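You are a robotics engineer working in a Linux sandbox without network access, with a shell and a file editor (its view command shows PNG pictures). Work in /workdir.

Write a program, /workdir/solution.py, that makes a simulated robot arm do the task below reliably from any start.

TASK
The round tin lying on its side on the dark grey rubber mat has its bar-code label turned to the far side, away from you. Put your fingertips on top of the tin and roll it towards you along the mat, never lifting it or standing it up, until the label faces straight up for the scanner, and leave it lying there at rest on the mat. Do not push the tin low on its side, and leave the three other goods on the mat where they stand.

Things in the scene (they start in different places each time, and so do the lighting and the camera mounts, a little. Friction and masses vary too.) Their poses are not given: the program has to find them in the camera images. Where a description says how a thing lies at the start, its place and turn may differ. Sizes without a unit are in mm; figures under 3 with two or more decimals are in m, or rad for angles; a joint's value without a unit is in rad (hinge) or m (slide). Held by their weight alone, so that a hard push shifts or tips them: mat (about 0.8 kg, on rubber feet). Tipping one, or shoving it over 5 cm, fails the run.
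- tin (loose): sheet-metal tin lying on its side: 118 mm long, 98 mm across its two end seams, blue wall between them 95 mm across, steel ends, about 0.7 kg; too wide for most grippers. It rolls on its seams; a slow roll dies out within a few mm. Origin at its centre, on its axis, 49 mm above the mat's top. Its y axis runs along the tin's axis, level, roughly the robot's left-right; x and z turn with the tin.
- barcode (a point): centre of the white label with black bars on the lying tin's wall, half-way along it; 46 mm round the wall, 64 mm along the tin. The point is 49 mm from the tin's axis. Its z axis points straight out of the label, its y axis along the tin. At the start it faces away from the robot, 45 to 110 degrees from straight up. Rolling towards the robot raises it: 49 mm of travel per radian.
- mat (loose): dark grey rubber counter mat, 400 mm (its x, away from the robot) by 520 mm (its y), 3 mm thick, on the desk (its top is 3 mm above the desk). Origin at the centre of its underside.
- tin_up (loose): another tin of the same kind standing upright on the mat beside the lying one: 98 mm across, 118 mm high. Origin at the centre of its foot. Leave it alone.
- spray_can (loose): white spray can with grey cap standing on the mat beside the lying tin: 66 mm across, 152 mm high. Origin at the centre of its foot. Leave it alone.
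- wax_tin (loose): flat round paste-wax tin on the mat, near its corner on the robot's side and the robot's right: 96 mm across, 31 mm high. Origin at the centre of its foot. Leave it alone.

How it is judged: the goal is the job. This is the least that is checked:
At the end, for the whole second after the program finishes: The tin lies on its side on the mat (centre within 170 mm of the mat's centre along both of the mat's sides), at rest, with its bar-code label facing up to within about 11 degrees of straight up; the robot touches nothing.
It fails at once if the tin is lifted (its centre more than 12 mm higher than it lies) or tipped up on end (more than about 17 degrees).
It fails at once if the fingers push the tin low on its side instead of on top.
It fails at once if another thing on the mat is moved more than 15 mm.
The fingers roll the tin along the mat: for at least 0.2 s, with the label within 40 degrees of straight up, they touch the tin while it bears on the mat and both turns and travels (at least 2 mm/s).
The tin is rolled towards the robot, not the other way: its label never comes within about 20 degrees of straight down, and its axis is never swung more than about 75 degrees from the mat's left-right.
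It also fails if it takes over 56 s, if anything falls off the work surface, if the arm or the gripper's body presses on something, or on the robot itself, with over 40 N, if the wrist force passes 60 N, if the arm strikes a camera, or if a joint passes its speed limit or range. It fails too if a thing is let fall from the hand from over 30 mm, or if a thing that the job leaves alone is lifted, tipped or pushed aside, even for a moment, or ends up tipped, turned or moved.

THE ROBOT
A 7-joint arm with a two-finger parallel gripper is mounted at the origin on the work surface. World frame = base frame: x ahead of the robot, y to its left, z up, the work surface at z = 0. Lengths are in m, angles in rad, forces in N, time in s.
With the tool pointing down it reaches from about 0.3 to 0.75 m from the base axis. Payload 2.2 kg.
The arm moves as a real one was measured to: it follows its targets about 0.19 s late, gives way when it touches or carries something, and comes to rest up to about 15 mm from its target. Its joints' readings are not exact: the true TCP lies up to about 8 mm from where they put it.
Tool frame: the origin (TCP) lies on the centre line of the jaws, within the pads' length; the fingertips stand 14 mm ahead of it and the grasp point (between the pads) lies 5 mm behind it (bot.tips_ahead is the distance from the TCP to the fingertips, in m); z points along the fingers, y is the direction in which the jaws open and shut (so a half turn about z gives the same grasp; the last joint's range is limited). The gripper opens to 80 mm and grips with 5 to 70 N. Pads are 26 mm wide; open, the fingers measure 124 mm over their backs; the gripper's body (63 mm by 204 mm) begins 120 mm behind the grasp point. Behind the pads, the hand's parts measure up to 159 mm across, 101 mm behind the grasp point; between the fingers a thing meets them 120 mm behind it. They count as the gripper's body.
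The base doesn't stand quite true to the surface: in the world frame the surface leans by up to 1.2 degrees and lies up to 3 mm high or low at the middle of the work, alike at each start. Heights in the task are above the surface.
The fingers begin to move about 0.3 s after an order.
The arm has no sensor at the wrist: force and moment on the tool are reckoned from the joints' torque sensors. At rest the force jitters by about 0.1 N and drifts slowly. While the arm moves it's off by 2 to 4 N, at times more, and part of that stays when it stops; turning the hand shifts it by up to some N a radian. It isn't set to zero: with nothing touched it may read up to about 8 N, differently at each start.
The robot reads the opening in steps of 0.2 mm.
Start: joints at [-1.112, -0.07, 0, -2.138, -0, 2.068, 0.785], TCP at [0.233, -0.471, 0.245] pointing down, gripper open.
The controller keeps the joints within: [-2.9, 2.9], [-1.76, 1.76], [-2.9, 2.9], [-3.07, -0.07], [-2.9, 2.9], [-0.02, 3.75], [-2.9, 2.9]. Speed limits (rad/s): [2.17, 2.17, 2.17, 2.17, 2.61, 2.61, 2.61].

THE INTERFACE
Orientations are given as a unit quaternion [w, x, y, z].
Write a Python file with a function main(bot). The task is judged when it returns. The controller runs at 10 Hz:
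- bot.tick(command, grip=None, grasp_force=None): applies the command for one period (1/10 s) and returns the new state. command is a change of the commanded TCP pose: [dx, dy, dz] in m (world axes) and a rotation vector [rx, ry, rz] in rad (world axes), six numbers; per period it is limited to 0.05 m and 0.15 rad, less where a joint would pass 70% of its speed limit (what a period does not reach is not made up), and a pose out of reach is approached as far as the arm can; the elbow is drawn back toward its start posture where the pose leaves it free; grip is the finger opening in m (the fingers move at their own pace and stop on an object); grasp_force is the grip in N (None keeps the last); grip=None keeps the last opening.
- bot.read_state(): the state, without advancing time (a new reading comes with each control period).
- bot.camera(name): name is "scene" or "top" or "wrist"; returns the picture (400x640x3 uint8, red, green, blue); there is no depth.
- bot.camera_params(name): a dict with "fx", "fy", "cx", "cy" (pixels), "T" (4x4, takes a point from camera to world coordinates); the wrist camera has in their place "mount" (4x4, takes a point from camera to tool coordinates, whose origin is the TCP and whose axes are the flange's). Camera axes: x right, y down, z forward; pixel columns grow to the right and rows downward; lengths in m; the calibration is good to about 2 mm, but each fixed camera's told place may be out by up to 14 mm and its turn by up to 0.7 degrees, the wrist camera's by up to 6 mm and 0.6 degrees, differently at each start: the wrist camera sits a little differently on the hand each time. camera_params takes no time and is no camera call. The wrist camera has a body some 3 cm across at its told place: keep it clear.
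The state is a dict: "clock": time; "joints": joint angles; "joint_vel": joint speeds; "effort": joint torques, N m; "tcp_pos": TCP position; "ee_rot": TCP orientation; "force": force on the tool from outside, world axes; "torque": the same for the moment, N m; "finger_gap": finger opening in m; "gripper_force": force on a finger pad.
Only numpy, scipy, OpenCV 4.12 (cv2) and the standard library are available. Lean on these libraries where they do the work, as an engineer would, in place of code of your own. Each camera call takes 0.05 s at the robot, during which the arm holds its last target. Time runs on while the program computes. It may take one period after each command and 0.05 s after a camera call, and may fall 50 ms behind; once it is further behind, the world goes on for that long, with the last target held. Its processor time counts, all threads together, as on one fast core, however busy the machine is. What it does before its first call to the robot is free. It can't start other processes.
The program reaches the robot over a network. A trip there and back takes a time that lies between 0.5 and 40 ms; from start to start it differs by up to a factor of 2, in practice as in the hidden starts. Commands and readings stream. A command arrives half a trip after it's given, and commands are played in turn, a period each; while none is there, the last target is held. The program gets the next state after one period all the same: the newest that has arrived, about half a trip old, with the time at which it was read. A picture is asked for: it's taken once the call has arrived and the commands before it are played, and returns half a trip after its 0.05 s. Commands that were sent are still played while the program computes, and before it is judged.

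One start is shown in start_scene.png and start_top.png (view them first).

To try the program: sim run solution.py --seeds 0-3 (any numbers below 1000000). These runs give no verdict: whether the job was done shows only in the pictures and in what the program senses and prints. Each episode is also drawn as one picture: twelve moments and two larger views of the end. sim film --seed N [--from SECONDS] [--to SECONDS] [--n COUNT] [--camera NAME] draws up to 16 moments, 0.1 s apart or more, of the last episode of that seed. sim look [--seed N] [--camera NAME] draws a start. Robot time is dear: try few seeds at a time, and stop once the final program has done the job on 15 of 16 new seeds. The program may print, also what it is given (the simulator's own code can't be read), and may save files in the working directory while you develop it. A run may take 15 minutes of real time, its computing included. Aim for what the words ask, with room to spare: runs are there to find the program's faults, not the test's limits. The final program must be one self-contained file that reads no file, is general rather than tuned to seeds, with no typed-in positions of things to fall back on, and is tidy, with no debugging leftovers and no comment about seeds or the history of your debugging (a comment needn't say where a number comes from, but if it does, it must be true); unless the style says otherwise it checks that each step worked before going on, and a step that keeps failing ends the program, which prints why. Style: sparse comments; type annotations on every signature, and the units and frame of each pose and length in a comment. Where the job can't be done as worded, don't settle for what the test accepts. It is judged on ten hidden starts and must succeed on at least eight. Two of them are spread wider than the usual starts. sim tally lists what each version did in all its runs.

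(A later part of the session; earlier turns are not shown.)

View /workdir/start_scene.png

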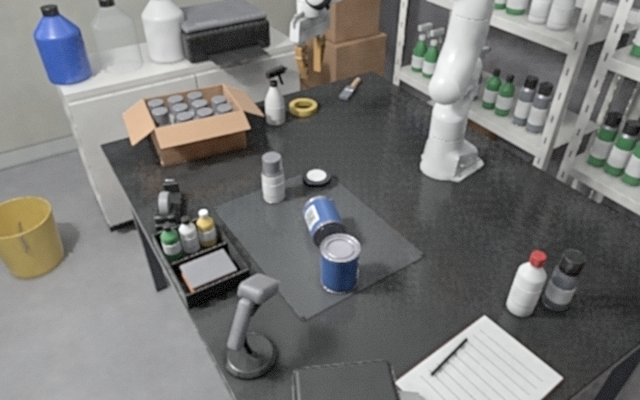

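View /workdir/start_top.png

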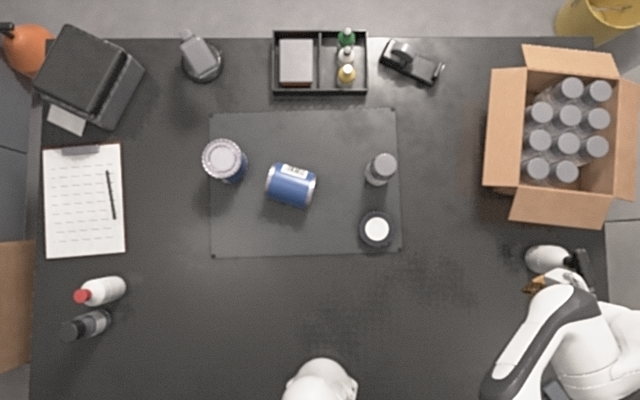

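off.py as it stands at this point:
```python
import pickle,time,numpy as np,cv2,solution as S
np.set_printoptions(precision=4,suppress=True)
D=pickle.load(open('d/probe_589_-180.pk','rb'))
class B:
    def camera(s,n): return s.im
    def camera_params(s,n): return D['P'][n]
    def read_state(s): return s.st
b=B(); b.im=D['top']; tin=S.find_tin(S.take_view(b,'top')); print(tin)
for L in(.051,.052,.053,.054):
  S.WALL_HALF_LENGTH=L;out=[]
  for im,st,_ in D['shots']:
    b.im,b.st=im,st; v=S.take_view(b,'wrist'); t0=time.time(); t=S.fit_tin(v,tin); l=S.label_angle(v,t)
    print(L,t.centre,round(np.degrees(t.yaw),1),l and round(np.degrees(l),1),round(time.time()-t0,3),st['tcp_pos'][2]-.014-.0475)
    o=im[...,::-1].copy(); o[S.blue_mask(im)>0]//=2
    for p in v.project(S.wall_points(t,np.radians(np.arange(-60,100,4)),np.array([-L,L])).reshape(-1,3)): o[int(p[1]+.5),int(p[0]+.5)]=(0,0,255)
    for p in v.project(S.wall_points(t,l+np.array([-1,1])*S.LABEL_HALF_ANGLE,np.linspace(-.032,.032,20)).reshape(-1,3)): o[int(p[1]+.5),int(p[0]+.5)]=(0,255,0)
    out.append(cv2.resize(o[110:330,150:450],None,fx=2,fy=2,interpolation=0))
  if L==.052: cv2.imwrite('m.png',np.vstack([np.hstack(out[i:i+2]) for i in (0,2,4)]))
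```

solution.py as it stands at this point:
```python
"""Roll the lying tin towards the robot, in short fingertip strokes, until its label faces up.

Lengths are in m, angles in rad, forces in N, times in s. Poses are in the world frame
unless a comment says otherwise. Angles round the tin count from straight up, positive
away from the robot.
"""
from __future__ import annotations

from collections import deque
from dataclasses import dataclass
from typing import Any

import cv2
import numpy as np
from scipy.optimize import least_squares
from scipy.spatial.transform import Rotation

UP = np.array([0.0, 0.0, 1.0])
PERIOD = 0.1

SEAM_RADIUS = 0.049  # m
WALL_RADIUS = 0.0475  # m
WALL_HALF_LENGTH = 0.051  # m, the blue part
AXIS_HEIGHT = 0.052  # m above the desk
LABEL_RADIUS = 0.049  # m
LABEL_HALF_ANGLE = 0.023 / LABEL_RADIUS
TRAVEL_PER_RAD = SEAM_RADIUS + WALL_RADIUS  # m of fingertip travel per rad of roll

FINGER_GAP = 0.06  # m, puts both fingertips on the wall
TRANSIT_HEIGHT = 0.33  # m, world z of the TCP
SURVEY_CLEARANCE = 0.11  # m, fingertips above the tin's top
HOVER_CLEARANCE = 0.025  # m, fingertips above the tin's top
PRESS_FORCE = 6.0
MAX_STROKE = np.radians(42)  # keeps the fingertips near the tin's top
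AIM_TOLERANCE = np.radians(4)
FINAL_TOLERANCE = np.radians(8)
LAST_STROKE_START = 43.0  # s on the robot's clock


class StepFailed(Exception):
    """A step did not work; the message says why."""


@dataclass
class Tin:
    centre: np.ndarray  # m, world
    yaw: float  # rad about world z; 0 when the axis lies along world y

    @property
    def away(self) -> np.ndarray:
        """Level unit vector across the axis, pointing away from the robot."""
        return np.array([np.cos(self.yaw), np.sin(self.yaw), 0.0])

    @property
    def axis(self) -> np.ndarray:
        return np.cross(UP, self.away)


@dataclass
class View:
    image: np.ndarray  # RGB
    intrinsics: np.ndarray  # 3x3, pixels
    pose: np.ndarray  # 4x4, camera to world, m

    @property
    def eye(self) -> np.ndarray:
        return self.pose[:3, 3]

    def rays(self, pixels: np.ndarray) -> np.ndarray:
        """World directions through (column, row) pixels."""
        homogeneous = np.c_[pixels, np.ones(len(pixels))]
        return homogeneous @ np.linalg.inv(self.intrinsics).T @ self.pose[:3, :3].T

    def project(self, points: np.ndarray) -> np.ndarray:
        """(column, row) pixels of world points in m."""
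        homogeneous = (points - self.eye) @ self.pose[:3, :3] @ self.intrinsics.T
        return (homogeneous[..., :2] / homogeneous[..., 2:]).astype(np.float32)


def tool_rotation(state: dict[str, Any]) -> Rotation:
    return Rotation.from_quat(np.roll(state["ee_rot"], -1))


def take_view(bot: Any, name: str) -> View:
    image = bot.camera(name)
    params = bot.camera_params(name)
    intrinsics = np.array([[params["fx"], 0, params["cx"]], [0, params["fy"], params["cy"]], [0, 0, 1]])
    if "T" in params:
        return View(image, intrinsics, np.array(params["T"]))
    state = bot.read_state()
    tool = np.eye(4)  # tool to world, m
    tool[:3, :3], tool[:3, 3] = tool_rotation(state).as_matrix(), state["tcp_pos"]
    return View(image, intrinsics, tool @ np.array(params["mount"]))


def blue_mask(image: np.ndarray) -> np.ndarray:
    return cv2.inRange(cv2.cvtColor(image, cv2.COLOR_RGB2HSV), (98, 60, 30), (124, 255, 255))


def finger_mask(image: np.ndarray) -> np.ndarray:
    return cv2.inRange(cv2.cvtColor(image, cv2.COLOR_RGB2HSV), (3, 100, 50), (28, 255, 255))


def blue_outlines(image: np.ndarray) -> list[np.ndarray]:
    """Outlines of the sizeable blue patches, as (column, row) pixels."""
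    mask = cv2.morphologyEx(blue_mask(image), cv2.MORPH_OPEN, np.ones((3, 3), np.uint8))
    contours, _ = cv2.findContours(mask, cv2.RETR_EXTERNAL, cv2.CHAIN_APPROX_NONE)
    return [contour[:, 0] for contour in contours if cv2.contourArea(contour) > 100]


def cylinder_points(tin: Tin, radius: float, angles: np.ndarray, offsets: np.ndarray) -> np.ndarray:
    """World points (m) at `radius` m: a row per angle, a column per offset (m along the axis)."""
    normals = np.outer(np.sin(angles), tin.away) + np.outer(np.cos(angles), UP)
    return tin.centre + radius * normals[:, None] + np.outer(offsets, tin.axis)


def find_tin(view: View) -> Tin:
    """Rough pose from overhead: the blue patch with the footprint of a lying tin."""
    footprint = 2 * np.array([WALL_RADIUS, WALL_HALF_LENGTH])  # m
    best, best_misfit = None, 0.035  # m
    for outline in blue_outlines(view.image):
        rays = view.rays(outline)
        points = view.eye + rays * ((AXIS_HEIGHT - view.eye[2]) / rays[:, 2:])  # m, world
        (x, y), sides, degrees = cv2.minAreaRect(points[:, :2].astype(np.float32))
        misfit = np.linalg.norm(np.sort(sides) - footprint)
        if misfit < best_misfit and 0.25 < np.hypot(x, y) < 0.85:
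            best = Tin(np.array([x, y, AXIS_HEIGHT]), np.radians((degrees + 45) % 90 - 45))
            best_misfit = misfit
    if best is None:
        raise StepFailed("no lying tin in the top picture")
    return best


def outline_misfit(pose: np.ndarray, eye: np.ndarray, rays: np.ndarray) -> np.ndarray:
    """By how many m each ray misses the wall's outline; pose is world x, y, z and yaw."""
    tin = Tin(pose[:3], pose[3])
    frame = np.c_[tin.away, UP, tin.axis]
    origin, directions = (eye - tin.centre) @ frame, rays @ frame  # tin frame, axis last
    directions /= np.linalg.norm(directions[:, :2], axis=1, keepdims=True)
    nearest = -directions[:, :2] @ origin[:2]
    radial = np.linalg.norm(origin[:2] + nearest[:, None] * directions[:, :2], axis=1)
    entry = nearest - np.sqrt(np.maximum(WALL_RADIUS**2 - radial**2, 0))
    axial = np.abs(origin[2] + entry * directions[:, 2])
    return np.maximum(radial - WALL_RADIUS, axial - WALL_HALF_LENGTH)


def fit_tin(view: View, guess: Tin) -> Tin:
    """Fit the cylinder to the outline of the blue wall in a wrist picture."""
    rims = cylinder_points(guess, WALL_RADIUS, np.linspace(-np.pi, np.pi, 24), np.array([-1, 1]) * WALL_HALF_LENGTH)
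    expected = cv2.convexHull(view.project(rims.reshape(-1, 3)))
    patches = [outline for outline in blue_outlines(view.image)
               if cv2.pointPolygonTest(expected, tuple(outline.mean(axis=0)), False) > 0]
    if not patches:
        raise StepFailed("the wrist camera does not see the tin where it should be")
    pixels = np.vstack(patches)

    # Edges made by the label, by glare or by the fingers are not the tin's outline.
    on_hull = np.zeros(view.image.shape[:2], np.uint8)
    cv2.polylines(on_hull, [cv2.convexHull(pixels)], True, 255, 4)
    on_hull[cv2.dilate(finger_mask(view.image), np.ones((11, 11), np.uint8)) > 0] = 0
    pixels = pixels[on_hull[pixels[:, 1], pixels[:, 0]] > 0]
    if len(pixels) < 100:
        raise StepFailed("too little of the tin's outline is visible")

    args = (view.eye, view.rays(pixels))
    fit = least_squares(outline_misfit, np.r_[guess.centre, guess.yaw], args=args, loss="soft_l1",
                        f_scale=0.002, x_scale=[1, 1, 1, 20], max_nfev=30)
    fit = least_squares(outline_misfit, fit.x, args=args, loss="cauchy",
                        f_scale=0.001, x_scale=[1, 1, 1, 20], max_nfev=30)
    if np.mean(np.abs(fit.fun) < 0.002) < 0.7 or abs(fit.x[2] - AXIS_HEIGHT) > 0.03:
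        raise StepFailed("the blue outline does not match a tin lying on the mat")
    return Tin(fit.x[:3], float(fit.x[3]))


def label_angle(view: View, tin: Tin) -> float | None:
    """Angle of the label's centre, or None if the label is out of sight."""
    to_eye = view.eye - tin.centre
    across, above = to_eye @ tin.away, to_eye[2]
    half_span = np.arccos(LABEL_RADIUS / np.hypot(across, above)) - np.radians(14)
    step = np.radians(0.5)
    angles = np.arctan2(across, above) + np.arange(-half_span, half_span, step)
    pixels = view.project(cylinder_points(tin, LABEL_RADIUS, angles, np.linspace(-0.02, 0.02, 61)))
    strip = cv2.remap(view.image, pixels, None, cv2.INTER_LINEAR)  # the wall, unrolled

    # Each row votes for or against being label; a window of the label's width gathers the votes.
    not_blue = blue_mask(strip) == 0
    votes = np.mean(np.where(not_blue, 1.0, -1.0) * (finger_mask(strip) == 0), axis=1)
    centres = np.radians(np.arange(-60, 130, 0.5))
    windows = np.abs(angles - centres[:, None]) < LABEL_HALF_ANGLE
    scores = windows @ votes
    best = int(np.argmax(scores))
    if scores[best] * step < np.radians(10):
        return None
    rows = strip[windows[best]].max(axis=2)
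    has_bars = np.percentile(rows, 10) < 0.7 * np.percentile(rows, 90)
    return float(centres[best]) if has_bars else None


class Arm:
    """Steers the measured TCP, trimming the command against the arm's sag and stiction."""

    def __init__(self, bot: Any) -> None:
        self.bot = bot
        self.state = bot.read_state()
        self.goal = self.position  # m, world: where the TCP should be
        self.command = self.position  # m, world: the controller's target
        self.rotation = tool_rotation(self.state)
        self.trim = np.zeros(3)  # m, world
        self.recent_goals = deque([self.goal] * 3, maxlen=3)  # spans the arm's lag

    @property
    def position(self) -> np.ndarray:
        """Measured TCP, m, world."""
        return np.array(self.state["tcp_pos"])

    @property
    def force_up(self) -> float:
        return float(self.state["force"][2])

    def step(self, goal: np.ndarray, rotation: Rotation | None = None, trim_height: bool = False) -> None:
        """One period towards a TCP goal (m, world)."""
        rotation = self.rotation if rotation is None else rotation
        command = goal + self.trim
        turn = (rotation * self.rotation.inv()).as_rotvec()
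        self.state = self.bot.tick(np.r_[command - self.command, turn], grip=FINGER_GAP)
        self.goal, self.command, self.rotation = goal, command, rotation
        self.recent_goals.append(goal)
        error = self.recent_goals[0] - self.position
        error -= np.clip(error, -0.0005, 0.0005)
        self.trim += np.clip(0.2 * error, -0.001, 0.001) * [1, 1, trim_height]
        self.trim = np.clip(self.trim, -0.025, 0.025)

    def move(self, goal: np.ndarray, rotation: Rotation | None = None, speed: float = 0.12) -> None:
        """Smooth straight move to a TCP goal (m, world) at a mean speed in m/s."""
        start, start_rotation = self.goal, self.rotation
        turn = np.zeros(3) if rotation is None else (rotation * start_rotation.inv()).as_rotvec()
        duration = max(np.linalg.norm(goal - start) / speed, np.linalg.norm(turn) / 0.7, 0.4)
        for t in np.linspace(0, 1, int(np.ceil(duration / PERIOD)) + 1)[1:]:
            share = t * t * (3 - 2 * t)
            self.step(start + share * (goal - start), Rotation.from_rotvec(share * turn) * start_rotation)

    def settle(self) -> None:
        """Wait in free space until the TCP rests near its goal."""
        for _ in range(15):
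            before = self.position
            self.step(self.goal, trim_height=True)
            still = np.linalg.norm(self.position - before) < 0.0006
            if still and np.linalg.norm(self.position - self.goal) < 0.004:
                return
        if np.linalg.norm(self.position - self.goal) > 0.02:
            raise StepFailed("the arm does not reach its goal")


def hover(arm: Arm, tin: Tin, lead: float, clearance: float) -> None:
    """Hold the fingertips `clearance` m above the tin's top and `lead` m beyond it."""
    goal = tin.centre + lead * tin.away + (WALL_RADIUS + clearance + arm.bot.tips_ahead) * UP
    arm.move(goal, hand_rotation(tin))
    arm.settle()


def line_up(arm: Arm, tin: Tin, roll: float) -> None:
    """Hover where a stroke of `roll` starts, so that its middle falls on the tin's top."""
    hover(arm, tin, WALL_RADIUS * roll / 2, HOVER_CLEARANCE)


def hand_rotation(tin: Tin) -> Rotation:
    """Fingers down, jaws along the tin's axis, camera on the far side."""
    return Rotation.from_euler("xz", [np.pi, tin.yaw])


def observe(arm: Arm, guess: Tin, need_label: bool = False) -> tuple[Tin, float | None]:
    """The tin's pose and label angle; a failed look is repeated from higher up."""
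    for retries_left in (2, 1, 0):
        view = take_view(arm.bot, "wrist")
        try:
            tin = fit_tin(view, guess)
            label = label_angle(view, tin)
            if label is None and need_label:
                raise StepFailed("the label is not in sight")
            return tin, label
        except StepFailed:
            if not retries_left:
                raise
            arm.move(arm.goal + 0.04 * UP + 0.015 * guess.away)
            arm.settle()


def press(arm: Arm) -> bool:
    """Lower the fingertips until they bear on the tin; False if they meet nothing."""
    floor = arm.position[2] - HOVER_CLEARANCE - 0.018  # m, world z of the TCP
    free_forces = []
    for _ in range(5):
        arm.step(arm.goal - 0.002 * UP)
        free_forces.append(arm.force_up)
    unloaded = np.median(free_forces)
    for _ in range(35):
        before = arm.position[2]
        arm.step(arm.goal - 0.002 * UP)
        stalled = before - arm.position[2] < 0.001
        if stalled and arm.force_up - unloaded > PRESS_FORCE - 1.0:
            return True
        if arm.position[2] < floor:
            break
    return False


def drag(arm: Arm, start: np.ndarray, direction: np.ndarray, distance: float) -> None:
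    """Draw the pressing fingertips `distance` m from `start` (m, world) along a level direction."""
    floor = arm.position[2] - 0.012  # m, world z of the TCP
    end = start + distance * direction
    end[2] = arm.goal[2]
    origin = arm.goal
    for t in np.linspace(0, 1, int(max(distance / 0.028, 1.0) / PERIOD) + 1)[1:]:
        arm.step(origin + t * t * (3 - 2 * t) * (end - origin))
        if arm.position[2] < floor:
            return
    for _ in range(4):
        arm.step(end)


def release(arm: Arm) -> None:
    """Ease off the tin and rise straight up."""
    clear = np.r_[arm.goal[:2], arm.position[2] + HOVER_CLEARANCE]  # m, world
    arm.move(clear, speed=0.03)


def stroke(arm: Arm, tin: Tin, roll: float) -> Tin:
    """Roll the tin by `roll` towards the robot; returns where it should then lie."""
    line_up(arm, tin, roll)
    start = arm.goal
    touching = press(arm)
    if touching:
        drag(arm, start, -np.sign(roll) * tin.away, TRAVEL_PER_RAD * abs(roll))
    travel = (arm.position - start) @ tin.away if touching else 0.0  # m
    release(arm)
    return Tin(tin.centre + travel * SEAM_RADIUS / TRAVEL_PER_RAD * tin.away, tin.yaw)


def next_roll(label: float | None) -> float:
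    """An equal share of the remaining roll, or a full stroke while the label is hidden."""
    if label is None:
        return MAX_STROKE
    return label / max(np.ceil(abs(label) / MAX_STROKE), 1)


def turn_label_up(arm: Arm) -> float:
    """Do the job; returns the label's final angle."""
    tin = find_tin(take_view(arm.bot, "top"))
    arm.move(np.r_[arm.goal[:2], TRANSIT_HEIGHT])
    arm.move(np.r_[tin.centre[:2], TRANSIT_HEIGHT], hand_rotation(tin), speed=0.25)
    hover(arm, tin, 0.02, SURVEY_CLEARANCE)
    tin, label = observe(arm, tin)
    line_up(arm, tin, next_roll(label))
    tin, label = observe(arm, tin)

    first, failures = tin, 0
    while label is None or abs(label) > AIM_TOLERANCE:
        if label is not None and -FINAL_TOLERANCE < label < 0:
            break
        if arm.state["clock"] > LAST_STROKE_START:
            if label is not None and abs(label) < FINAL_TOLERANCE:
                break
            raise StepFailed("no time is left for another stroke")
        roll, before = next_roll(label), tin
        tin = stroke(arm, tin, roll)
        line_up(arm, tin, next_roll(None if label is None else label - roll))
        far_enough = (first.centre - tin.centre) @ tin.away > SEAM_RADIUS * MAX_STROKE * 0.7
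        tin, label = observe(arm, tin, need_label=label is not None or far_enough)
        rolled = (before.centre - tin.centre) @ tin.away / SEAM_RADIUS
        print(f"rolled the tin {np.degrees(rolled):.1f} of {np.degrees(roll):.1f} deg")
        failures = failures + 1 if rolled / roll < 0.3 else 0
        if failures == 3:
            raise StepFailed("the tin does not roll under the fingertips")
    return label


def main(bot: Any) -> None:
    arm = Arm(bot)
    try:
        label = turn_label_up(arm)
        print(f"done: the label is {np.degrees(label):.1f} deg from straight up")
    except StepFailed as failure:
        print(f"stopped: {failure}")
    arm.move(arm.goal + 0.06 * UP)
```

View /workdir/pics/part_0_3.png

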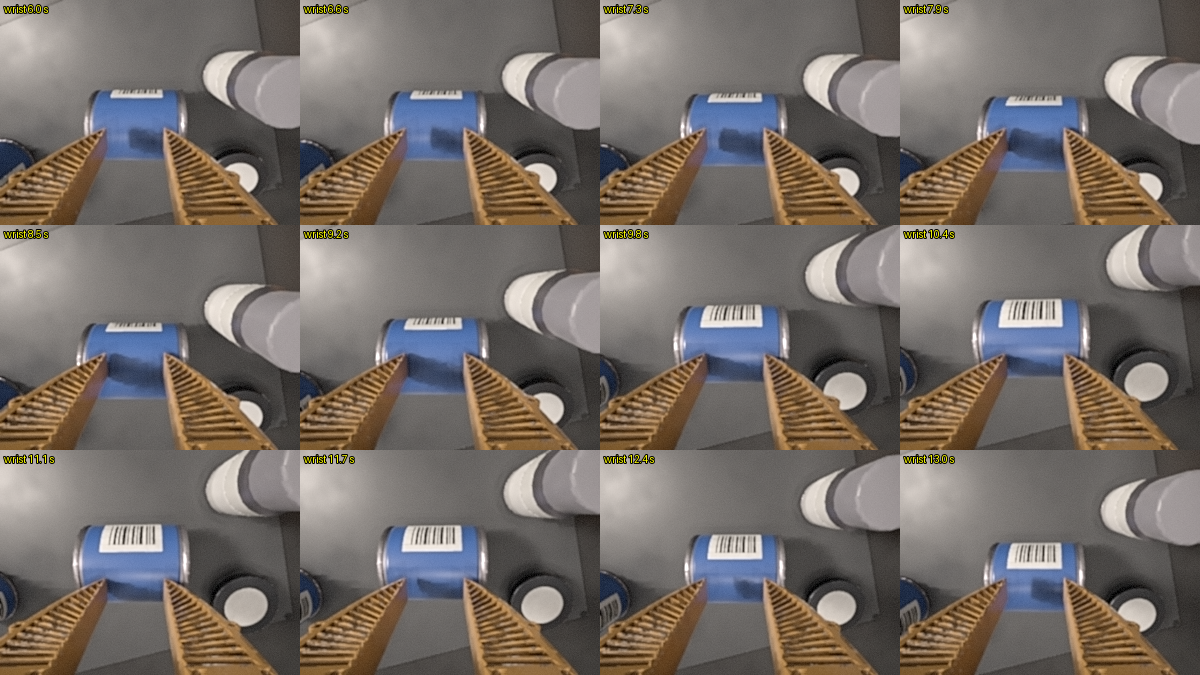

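```bash
cd /workdir; python3 - <<'E'
s=open('solution.py').read()
s=s.replace("LAST_STROKE_START = 43.0","LAST_STROKE_START = 41.0")
s=s.replace('''AIM_TOLERANCE = np.radians(4)
FINAL_TOLERANCE = np.radians(8)
''','''AIM_TOLERANCE = np.radians(4)
FINAL_TOLERANCE = np.radians(7)
''')
s=s.replace('''    rims = cylinder_points(guess, WALL_RADIUS, np.linspace(-np.pi, np.pi, 24), np.array([-1, 1]) * WALL_HALF_LENGTH)
''','''    ends = np.array([-WALL_HALF_LENGTH, WALL_HALF_LENGTH])  # m along the axis
    rims = cylinder_points(guess, WALL_RADIUS, np.linspace(-np.pi, np.pi, 24), ends)
''')
s=s[:s.index("def turn_label_up")]+'''def approach(arm: Arm) -> tuple[Tin, float | None]:
    """Find the tin and hover over it; returns its pose and label angle."""
    tin = find_tin(take_view(arm.bot, "top"))
    arm.move(np.r_[arm.goal[:2], TRANSIT_HEIGHT])
    arm.move(np.r_[tin.centre[:2], TRANSIT_HEIGHT], hand_rotation(tin), speed=0.25)
    hover(arm, tin, 0.02, SURVEY_CLEARANCE)
    tin, label = observe(arm, tin)
    line_up(arm, tin, next_roll(label))
    return observe(arm, tin)


def roll_label_up(arm: Arm, tin: Tin, label: float | None) -> Tin:
    """Stroke and look in turn until the label is up; returns the tin's last pose."""
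    first, failures = tin, 0
    # A slight overshoot is left as it is, to avoid rolling the tin back.
    while label is None or not -FINAL_TOLERANCE <= label <= AIM_TOLERANCE:
        if arm.state["clock"] > LAST_STROKE_START:
            print("no time is left for another stroke")
            break
        roll, before = next_roll(label), tin
        tin = stroke(arm, tin, roll)
        line_up(arm, tin, next_roll(None if label is None else label - roll))
        rolled_into_sight = (first.centre - tin.centre) @ tin.away > 0.7 * MAX_STROKE * SEAM_RADIUS
        tin, label = observe(arm, tin, need_label=label is not None or rolled_into_sight)
        rolled = (before.centre - tin.centre) @ tin.away / SEAM_RADIUS
        print(f"rolled the tin {np.degrees(rolled):.1f} of {np.degrees(roll):.1f} deg")
        failures = failures + 1 if rolled / roll < 0.3 else 0
        if failures == 3:
            raise StepFailed("the tin does not roll under the fingertips")
    return tin


def withdraw_and_confirm(arm: Arm, tin: Tin) -> None:
    """Rise clear and check, in two looks a second apart, that the tin rests label up."""
    hover(arm, tin, -0.02, SURVEY_CLEARANCE)
    tin, earlier = observe(arm, tin, need_label=True)
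    for _ in range(10):
        arm.step(arm.goal)
    tin, label = observe(arm, tin, need_label=True)
    if abs(label - earlier) > np.radians(2):
        raise StepFailed("the tin has not come to rest")
    if abs(label) > FINAL_TOLERANCE:
        raise StepFailed(f"the label is {np.degrees(label):.1f} deg from straight up")
    print(f"done: the tin rests with its label {np.degrees(label):.1f} deg from straight up")


def main(bot: Any) -> None:
    arm = Arm(bot)
    try:
        tin, label = approach(arm)
        tin = roll_label_up(arm, tin, label)
        withdraw_and_confirm(arm, tin)
    except StepFailed as failure:
        print(f"stopped: {failure}")
'''
open('solution.py','w').write(s)
E
sim run solution.py --seeds 100-105
```

```text
seed 100: ran (32.1 s)
  peaks (forces smoothed over 0.04 s; joint_speed as a share of its limit): {'wrist_N': 9.54, 'joint_speed': 0.24}
  printed:
    rolled the tin 28.6 of 29.5 deg
    rolled the tin 30.5 of 29.5 deg
    rolled the tin 25.4 of 27.0 deg
    done: the tin rests with its label -0.5 deg from straight up
seed 101: ran (32.72 s)
  peaks (forces smoothed over 0.04 s; joint_speed as a share of its limit): {'wrist_N': 10.48, 'joint_speed': 0.18}
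  printed:
    rolled the tin 41.4 of 42.0 deg
    rolled the tin 33.4 of 32.5 deg
    rolled the tin 30.1 of 30.5 deg
    done: the tin rests with its label 0.0 deg from straight up
seed 102: ran (33.62 s)
  peaks (forces smoothed over 0.04 s; joint_speed as a share of its limit): {'wrist_N': 11.43, 'joint_speed': 0.23}
  printed:
    rolled the tin 41.7 of 42.0 deg
    rolled the tin 32.8 of 32.5 deg
    rolled the tin 29.1 of 31.0 deg
    done: the tin rests with its label 1.0 deg from straight up
seed 103: ran (31.52 s)
  peaks (forces smoothed over 0.04 s; joint_speed as a share of its limit): {'wrist_N': 10.68, 'joint_speed': 0.24}
  printed:
    rolled the tin 30.5 of 30.0 deg
    rolled the tin 28.3 of 29.0 deg
    rolled the tin 26.9 of 28.5 deg
    done: the tin rests with its label -1.0 deg from straight up
seed 104: ran (33.23 s)
  peaks (forces smoothed over 0.04 s; joint_speed as a share of its limit): {'wrist_N': 11.85, 'joint_speed': 0.28}
  printed:
    rolled the tin 29.1 of 28.3 deg
    rolled the tin 26.4 of 27.8 deg
    rolled the tin 25.8 of 29.0 deg
    done: the tin rests with its label 0.0 deg from straight up
seed 105: ran (1.37 s)
  peaks (forces smoothed over 0.04 s; joint_speed as a share of its limit): {'wrist_N': 0.04, 'joint_speed': 0.0}
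  printed:
    stopped: no lying tin in the top picture
seed 100 drawn, picture: /workdir/pics/film_9_100.png
seed 101 drawn, picture: /workdir/pics/film_9_101.png
seed 102 drawn, picture: /workdir/pics/film_9_102.png
seed 103 drawn, picture: /workdir/pics/film_9_103.png
seed 104 drawn, picture: /workdir/pics/film_9_104.png
6 run
```

View /workdir/pics/film_9_104.png

```bash
cd /workdir; sim look --seed 105 --camera top; sim look --seed 105 --camera scene; ls -t pics | head
```

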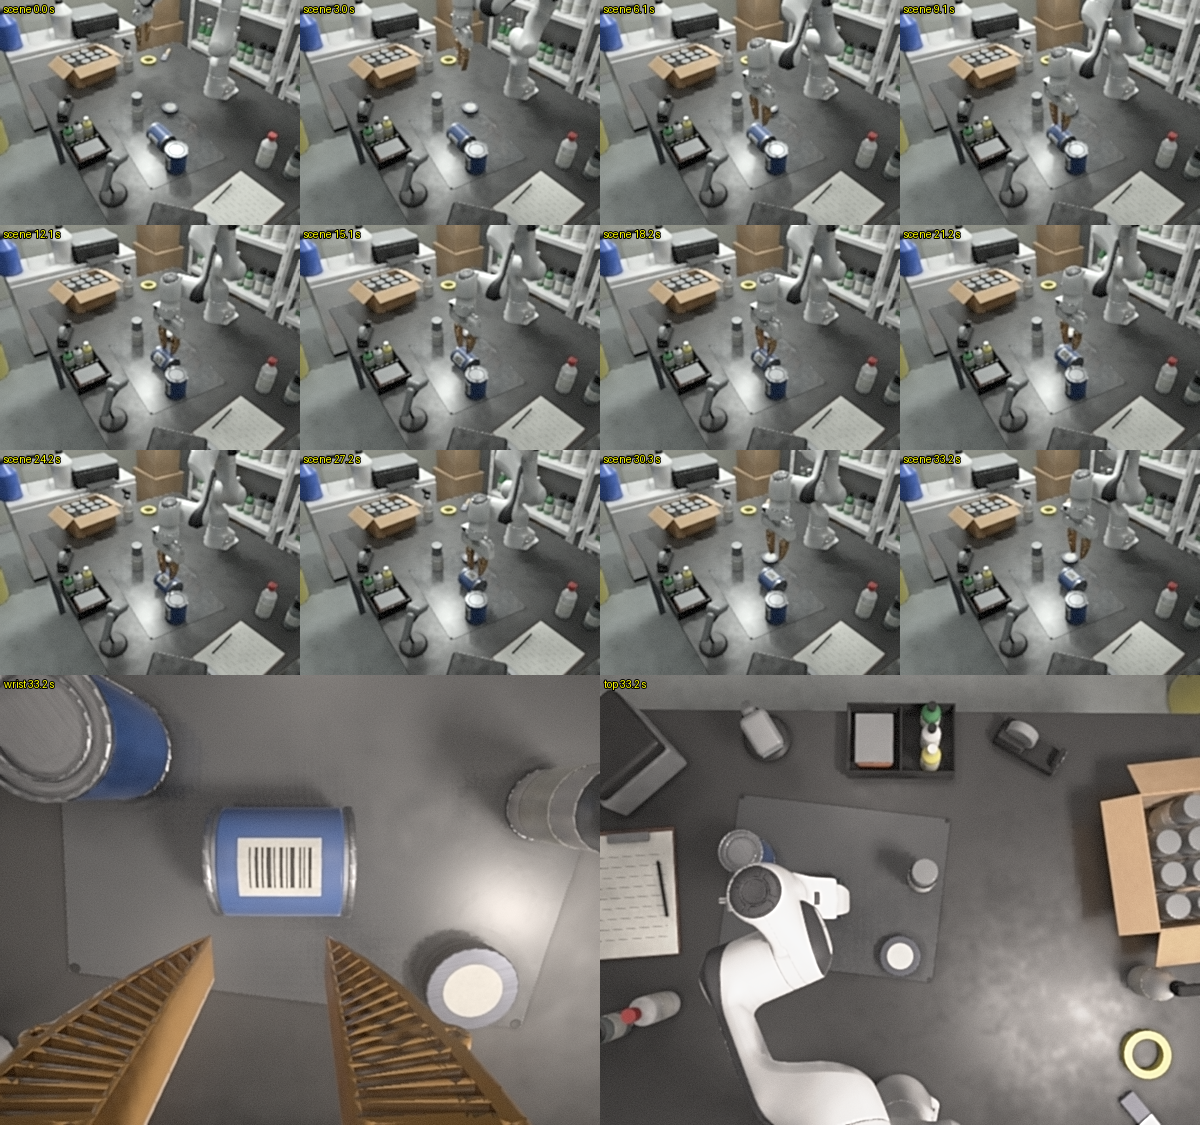

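```text
picture: /workdir/pics/look_9.png
picture: /workdir/pics/look_10.png
look_10.png
look_9.png
film_9_104.png
film_9_103.png
film_9_102.png
film_9_101.png
film_9_100.png
part_0_3.png
film_3_3.png
film_3_2.png
```

```bash
cd /workdir; python3 -c "
import cv2,numpy as np,solution as S
im=cv2.imread('pics/look_9.png'); m=S.blue_mask(im[...,::-1].copy())
for o in S.blue_outlines(im[...,::-1].copy()): print(cv2.minAreaRect(o))
a=cv2.resize(im[90:300,170:490],None,fx=3,fy=3,interpolation=0); b=cv2.resize(cv2.cvtColor(m,8)[90:300,170:490],None,fx=3,fy=3,interpolation=0)
cv2.imwrite('m.png',np.vstack([a,b]))"
```

View /workdir/m.png

```text
((289.6328125, 206.9979248046875), (21.70807647705078, 39.48680114746094), 75.0685806274414)
((283.85003662109375, 188.04998779296875), (8.854376792907715, 38.8960075378418), 71.56505584716797)
```

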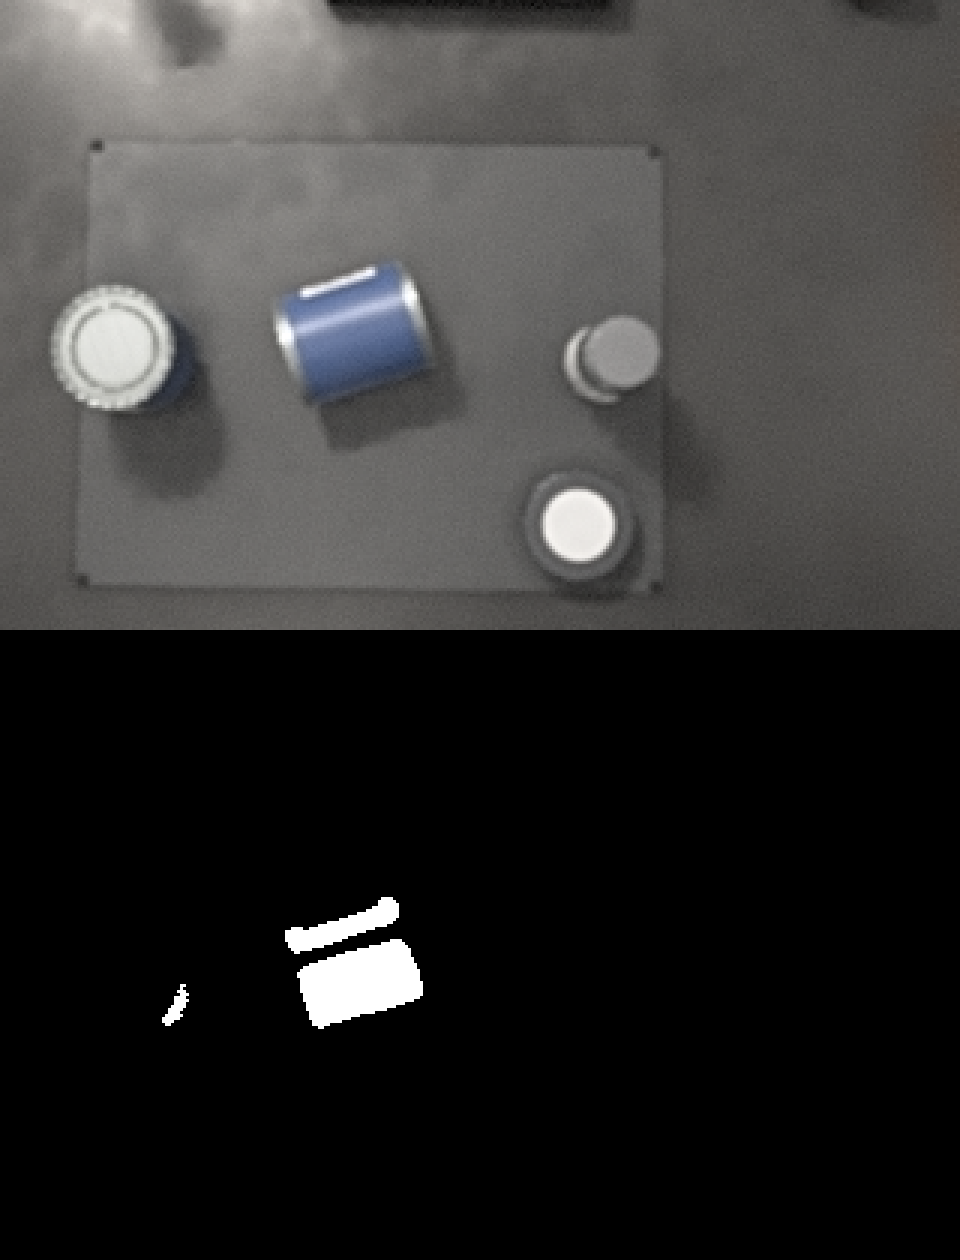

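```bash
cd /workdir; python3 - <<'E'
s=open('solution.py').read()
def rep(a,b):
    global s
    assert s.count(a)==1,a
    s=s.replace(a,b)
a=s.index("def find_tin"); b=s.index("def outline_misfit")
s=s[:a]+'''def find_tin(view: View) -> Tin:
    """Rough pose from overhead: the blue patches that make up the footprint of a lying tin."""
    patches = []  # outlines in m, world x and y
    for outline in blue_outlines(view.image):
        rays = view.rays(outline)
        points = (view.eye + rays * ((AXIS_HEIGHT - view.eye[2]) / rays[:, 2:]))[:, :2]
        if 0.25 < np.linalg.norm(points.mean(axis=0)) < 0.85:
            patches.append(points.astype(np.float32))

    footprint = 2 * np.array([WALL_RADIUS, WALL_HALF_LENGTH])  # m
    best, best_misfit = None, 0.04  # m
    # Glare can cut the wall into several patches.
    for group in (group for count in (1, 2, 3) for group in combinations(patches, count)):
        (x, y), sides, degrees = cv2.minAreaRect(np.vstack(group))
        misfit = np.linalg.norm(np.sort(sides) - footprint)
        filled = sum(cv2.contourArea(patch) for patch in group) / footprint.prod()
        if misfit < best_misfit and filled > 0.3:
            best = Tin(np.array([x, y, AXIS_HEIGHT]), np.radians((degrees + 45) % 90 - 45))
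            best_misfit = misfit
    if best is None:
        raise StepFailed("no lying tin in the top picture")
    return best


'''+s[b:]
rep("from typing","from itertools import combinations\nfrom typing")
rep("contourArea(contour) > 100","contourArea(contour) > 25")
rep("rims = cylinder_points(guess, WALL_RADIUS,","rims = cylinder_points(guess, 1.5 * WALL_RADIUS,")
rep("    ends = np.array([-WALL_HALF_LENGTH, WALL_HALF_LENGTH])","    ends = np.array([-WALL_HALF_LENGTH, WALL_HALF_LENGTH])")
rep('''    pixels = view.project(cylinder_points(tin, LABEL_RADIUS, angles, np.linspace(-0.02, 0.02, 61)))
    strip = cv2.remap(view.image, pixels, None, cv2.INTER_LINEAR)  # the wall, unrolled

    # Each row votes for or against being label; a window of the label's width gathers the votes.
    not_blue = blue_mask(strip) == 0
    votes = np.mean(np.where(not_blue, 1.0, -1.0) * (finger_mask(strip) == 0), axis=1)
''','''    offsets = np.linspace(-0.046, 0.046, 139)  # m along the axis
    pixels = view.project(cylinder_points(tin, LABEL_RADIUS, angles, offsets))
    wall = cv2.remap(view.image, pixels, None, cv2.INTER_LINEAR)  # unrolled, a row per angle
    middle, margins = np.abs(offsets) < 0.02, np.abs(offsets) > 0.037

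    # Each row votes for or against being label; a window of the label's width gathers the votes.
    # Glare also whitens the margins beside the label, so such rows abstain.
    blue = blue_mask(wall) > 0
    pale = ~blue & (finger_mask(wall) == 0)
    glare = (pale & (wall[..., 2] > 150) & (wall[..., 2] >= wall[..., 0]))[:, margins].mean(axis=1) > 0.4
    votes = pale[:, middle].mean(axis=1) * ~glare - blue[:, middle].mean(axis=1)
''')
rep('''    rows = strip[windows[best]].max(axis=2)
    has_bars = np.percentile(rows, 10) < 0.7 * np.percentile(rows, 90)
''','''    brightness = wall[windows[best]][:, middle].max(axis=2)
    has_bars = np.percentile(brightness, 10) < 0.7 * np.percentile(brightness, 90)
''')
open('solution.py','w').write(s)
E
cat solution.py dbg_tail.py > dbg.py; sim run dbg.py --seeds 105
for s in $(seq 200 223); do sim look --seed $s --camera top; done | tail -1
cat > top.py <<'E'
import pickle,numpy as np,cv2,solution as S
p=pickle.load(open('d/probe_589_-180.pk','rb'))['P']['top']
K=np.array([[p['fx'],0,p['cx']],[0,p['fy'],p['cy']],[0,0,1]]);out=[]
for i in [1,2,3,4,5,9]+list(range(11,35)):
    im=cv2.imread(f'pics/look_{i}.png'); v=S.View(im[...,::-1].copy(),K,np.array(p['T']))
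    try:
        t=S.find_tin(v); print(i,t.centre.round(3),round(np.degrees(t.yaw)))
        c=v.project(np.array([t.centre+a*t.away*.06+b*t.axis*.07 for a,b in((1,1),(1,-1),(-1,-1),(-1,1))]))
        cv2.polylines(im,[c.round().astype(int)],True,(0,255,0))
    except S.StepFailed as e: print(i,e)
    out.append(im[95:305,150:490])
cv2.imwrite('m.png',np.vstack([np.hstack(out[i:i+5]) for i in range(0,30,5)]))
E
python3 top.py
```

View /workdir/m.png

```text
seed 105: ran (25.62 s)
  peaks (forces smoothed over 0.04 s; joint_speed as a share of its limit): {'wrist_N': 11.06, 'joint_speed': 0.27}
  printed:
      look 4.9 [0.4872 0.0789 0.045 ] 19.5 82.5
      look 6.4 [0.485  0.0833 0.0463] 19.3 83.0
      look 14.2 [0.4513 0.072  0.0474] 19.8 40.5
    rolled the tin 41.6 of 41.5 deg
      look 21.7 [0.4185 0.062  0.047 ] 20.3 -2.5
    rolled the tin 39.9 of 40.5 deg
      look 23.1 [0.4195 0.0589 0.0454] 19.6 -1.5
      look 24.2 [0.4197 0.0589 0.045 ] 19.5 -2.0
    done: the tin rests with its label -2.0 deg from straight up
    d/run_487_78.pk
seed 105 drawn, picture: /workdir/pics/film_10_105.png
1 run
picture: /workdir/pics/look_34.png
1 [ 0.59  -0.182  0.052] 19
2 [0.573 0.099 0.052] 5
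3 [ 0.543 -0.11   0.052] -4
4 [ 0.539 -0.272  0.052] -19
5 [0.577 0.105 0.052] -1
9 [0.497 0.075 0.052] 17
11 [0.536 0.096 0.052] -8
12 [ 0.525 -0.055  0.052] 17
13 [0.475 0.03  0.052] 25
14 [ 0.461 -0.111  0.052] -35
15 [0.46  0.154 0.052] -26
16 [ 0.618 -0.18   0.052] 41
17 [0.465 0.084 0.052] 14
18 [0.481 0.048 0.052] -8
19 [0.475 0.091 0.052] 8
20 [0.45  0.124 0.052] 12
21 [0.495 0.07  0.052] 5
22 [ 0.584 -0.082  0.052] -1
23 [ 0.58  -0.213  0.052] 10
24 [0.592 0.017 0.052] -9
25 [ 0.465 -0.005  0.052] -24
26 [ 0.496 -0.161  0.052] 5
27 [ 0.598 -0.075  0.052] -20
28 [0.546 0.001 0.052] 26
29 [0.544 0.1   0.052] -14
30 [0.544 0.011 0.052] -1
31 [ 0.596 -0.227  0.052] 9
32 [ 0.584 -0.052  0.052] -2
33 [0.539 0.047 0.052] 26
34 [0.496 0.11  0.052] -10
```

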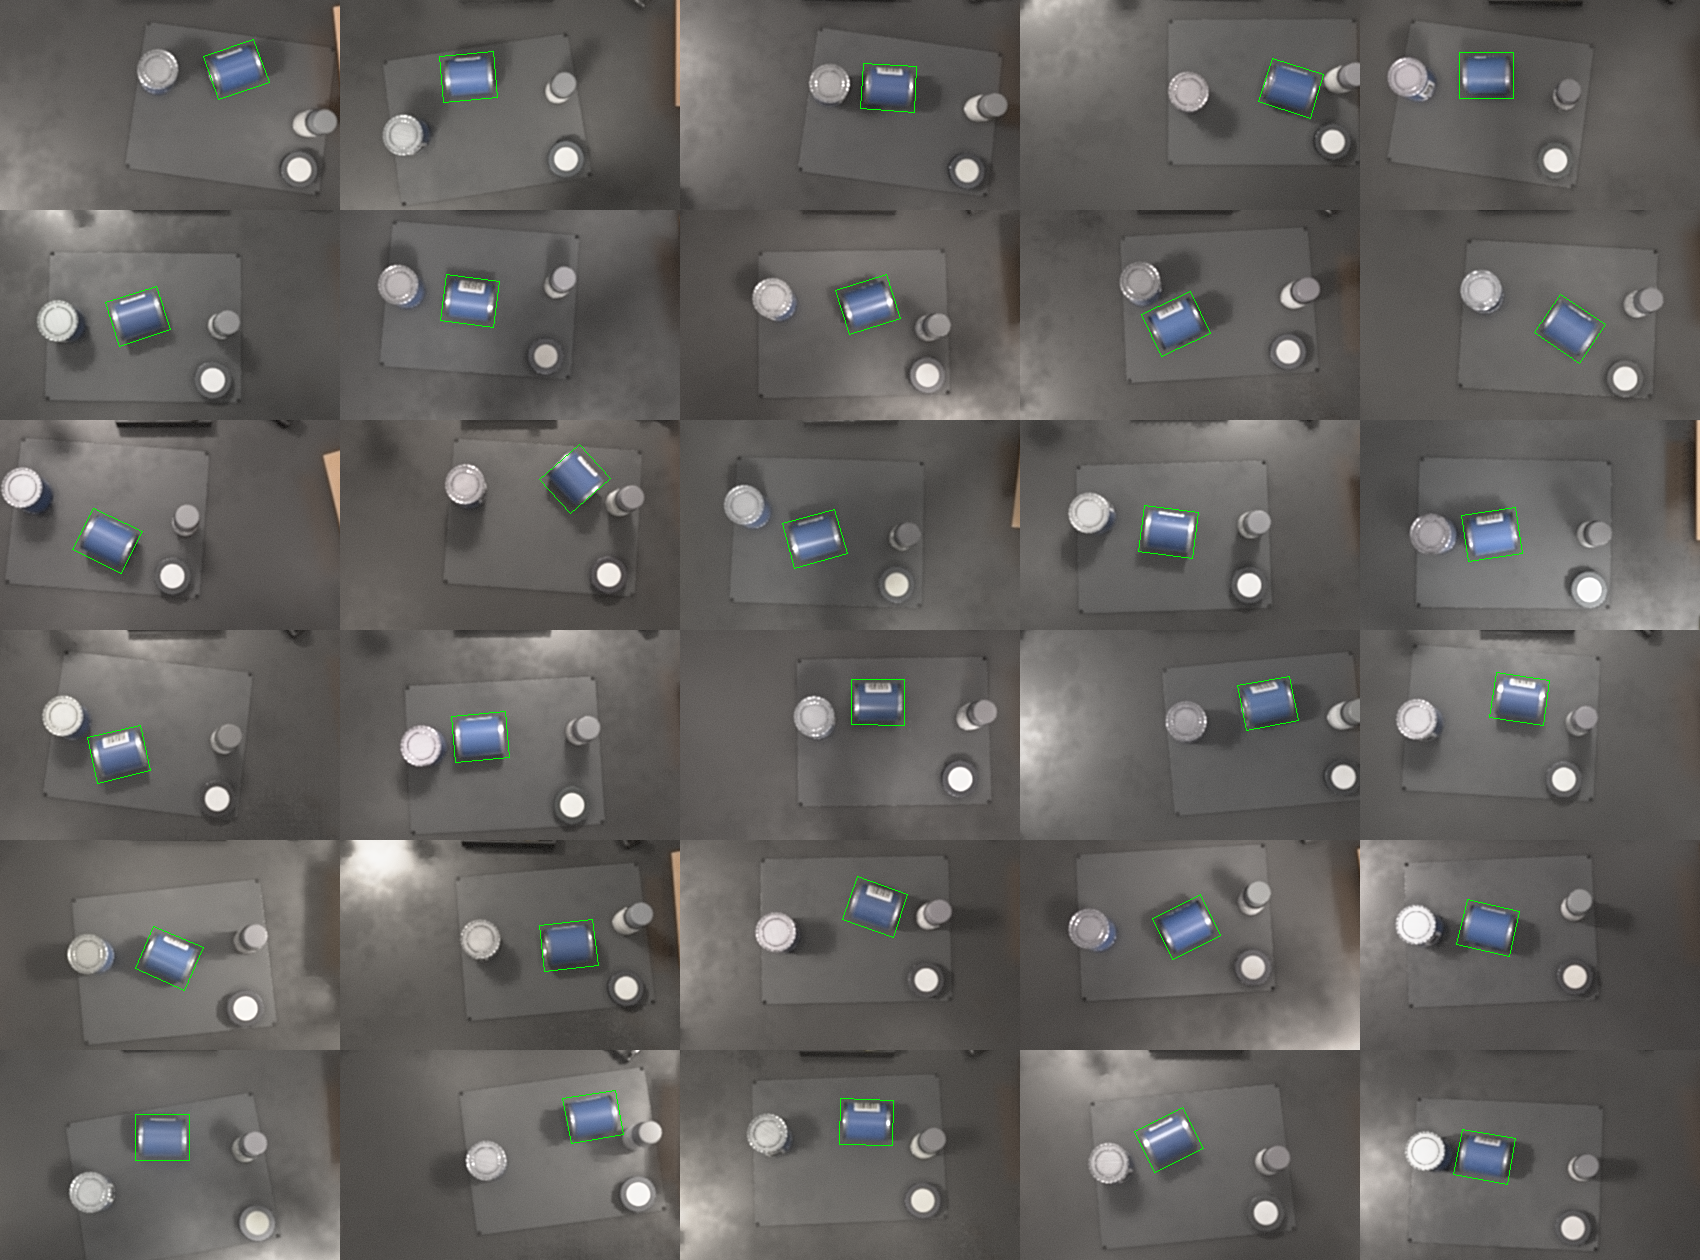

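```bash
cd /workdir; python3 - <<'E'
s=open('solution.py').read()
def rep(a,b):
    global s
    assert s.count(a)==1,a
    s=s.replace(a,b)
rep('''def find_tin(''','''def unroll(view: View, tin: Tin, radius: float, angles: np.ndarray, offsets: np.ndarray) -> np.ndarray:
    """The picture sampled at `cylinder_points`."""
    pixels = view.project(cylinder_points(tin, radius, angles, offsets))
    return cv2.remap(view.image, pixels, None, cv2.INTER_LINEAR)


def shading_along_axis(view: View, tin: Tin) -> float:
    """How much the colour changes along the supposed axis; small for the true one."""
    angles, offsets = np.linspace(-0.9, 0.9, 25), np.linspace(-0.04, 0.04, 25)  # rad, m
    wall = unroll(view, tin, WALL_RADIUS, angles, offsets).astype(float)
    return float(np.median(np.abs(wall[:, 8:] - wall[:, :-8]).sum(axis=2)))


def find_tin(''')
rep('''            best = Tin(np.array([x, y, AXIS_HEIGHT]), np.radians((degrees + 45) % 90 - 45))
            best_misfit = misfit
''','''            best, best_misfit = (np.array([x, y, AXIS_HEIGHT]), np.radians(degrees % 90)), misfit
''')
rep('''top picture")
    return best
''','''top picture")

    # The footprint is nearly square, so the shading decides which side is the axis.
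    centre, yaw = best
    options = [Tin(centre, option) for option in (yaw, yaw - np.pi / 2) if abs(option) < MAX_YAW]
    return min(options, key=lambda tin: shading_along_axis(view, tin))
''')
rep('''    pixels = view.project(cylinder_points(tin, LABEL_RADIUS, angles, offsets))
    wall = cv2.remap(view.image, pixels, None, cv2.INTER_LINEAR)  # unrolled, a row per angle
''','''    wall = unroll(view, tin, LABEL_RADIUS, angles, offsets)
''')
rep("TRAVEL_PER_RAD =","MAX_YAW = np.radians(75)\nTRAVEL_PER_RAD =")
open('solution.py','w').write(s)
t=open('top.py').read()
t=t.replace("round(np.degrees(t.yaw)))","round(np.degrees(t.yaw)),S.shading_along_axis(v,t),S.shading_along_axis(v,S.Tin(t.centre,t.yaw+np.pi/2)))")
open('top.py','w').write(t)
E
python3 top.py
cat solution.py dbg_tail.py > dbg.py; sim run dbg.py --seeds 205; sim run dbg.py --seeds 215;  sim run dbg.py --seeds 202
```

```text
1 [ 0.59  -0.182  0.052] 19 7.0 86.0
2 [0.573 0.099 0.052] 5 8.0 98.0
3 [ 0.543 -0.11   0.052] -4 7.0 64.0
4 [ 0.539 -0.272  0.052] -19 8.0 57.0
5 [0.577 0.105 0.052] -1 15.0 78.0
9 [0.497 0.075 0.052] 17 6.0 119.0
11 [0.536 0.096 0.052] -8 12.0 115.0
12 [ 0.525 -0.055  0.052] 17 8.0 155.0
13 [0.475 0.03  0.052] 25 8.0 70.0
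14 [ 0.461 -0.111  0.052] -35 7.0 68.0
15 [0.46  0.154 0.052] -26 6.0 132.0
16 [ 0.618 -0.18   0.052] -49 8.0 73.0
17 [0.465 0.084 0.052] 14 20.0 102.0
18 [0.481 0.048 0.052] -8 11.0 129.0
19 [0.475 0.091 0.052] 8 12.0 82.0
20 [0.45  0.124 0.052] 12 11.0 124.0
21 [0.495 0.07  0.052] 5 6.0 123.0
22 [ 0.584 -0.082  0.052] -1 16.0 83.0
23 [ 0.58  -0.213  0.052] 10 11.0 59.0
24 [0.592 0.017 0.052] -9 9.0 134.0
25 [ 0.465 -0.005  0.052] -24 8.0 93.0
26 [ 0.496 -0.161  0.052] 5 6.0 47.0
27 [ 0.598 -0.075  0.052] -20 11.0 68.0
28 [0.546 0.001 0.052] 26 9.0 131.0
29 [0.544 0.1   0.052] -14 5.0 75.0
30 [0.544 0.011 0.052] -1 6.0 65.0
31 [ 0.596 -0.227  0.052] 9 8.0 110.0
32 [ 0.584 -0.052  0.052] -2 10.0 77.0
33 [0.539 0.047 0.052] 26 9.0 116.0
34 [0.496 0.11  0.052] -10 9.0 77.0
seed 205: ran (25.61 s)
  peaks (forces smoothed over 0.04 s; joint_speed as a share of its limit): {'wrist_N': 11.87, 'joint_speed': 0.25}
  printed:
      look 4.3 [ 0.6037 -0.1786  0.0468] -48.3 66.5
      look 5.6 [ 0.6048 -0.1748  0.0509] -48.5 67.0
      look 14.3 [ 0.5855 -0.1531  0.05  ] -48.3 32.5
    rolled the tin 33.9 of 33.5 deg
      look 21.7 [ 0.5682 -0.1325  0.0506] -48.0 -0.5
    rolled the tin 31.5 of 32.5 deg
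      look 23.1 [ 0.5678 -0.1354  0.0474] -48.3 -1.0
      look 24.1 [ 0.5678 -0.1355  0.0475] -48.4 -1.0
    done: the tin rests with its label -1.0 deg from straight up
    d/run_603_-178.pk
seed 205 drawn, picture: /workdir/pics/film_11_205.png
1 run
seed 215: ran (33.26 s)
  peaks (forces smoothed over 0.04 s; joint_speed as a share of its limit): {'wrist_N': 11.48, 'joint_speed': 0.2}
  printed:
      look 4.1 [ 0.5013 -0.1688  0.0403] 7.9 None
      look 5.5 [ 0.5041 -0.1653  0.0469] 7.8 None
      look 14.6 [ 0.4694 -0.1702  0.0467] 8.2 60.0
    rolled the tin 41.0 of 42.0 deg
      look 21.7 [ 0.4432 -0.1735  0.0475] 8.2 28.5
    rolled the tin 30.9 of 30.0 deg
      look 28.6 [ 0.42   -0.1762  0.048 ] 8.6 -2.0
    rolled the tin 27.3 of 28.5 deg
      look 30.7 [ 0.4176 -0.1789  0.0441] 7.9 -0.5
      look 31.8 [ 0.4176 -0.1789  0.0438] 7.9 -0.5
    done: the tin rests with its label -0.5 deg from straight up
    d/run_501_-168.pk
seed 215 drawn, picture: /workdir/pics/film_12_215.png
1 run
seed 202: ran (23.82 s)
  peaks (forces smoothed over 0.04 s; joint_speed as a share of its limit): {'wrist_N': 11.75, 'joint_speed': 0.26}
  printed:
      look 4.6 [0.4754 0.0129 0.0445] 26.4 58.0
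      look 5.9 [0.4751 0.0168 0.0458] 26.9 58.5
      look 12.9 [0.4515 0.0055 0.0464] 26.8 27.5
    rolled the tin 30.5 of 29.2 deg
      look 19.6 [ 0.43   -0.0044  0.0457] 26.9 -1.0
    rolled the tin 27.7 of 27.5 deg
      look 21.3 [ 0.43   -0.0081  0.0438] 26.5 -1.0
      look 22.4 [ 0.4302 -0.0078  0.0443] 26.6 -0.5
    done: the tin rests with its label -0.5 deg from straight up
    d/run_475_12.pk
seed 202 drawn, picture: /workdir/pics/film_13_202.png
1 run
```

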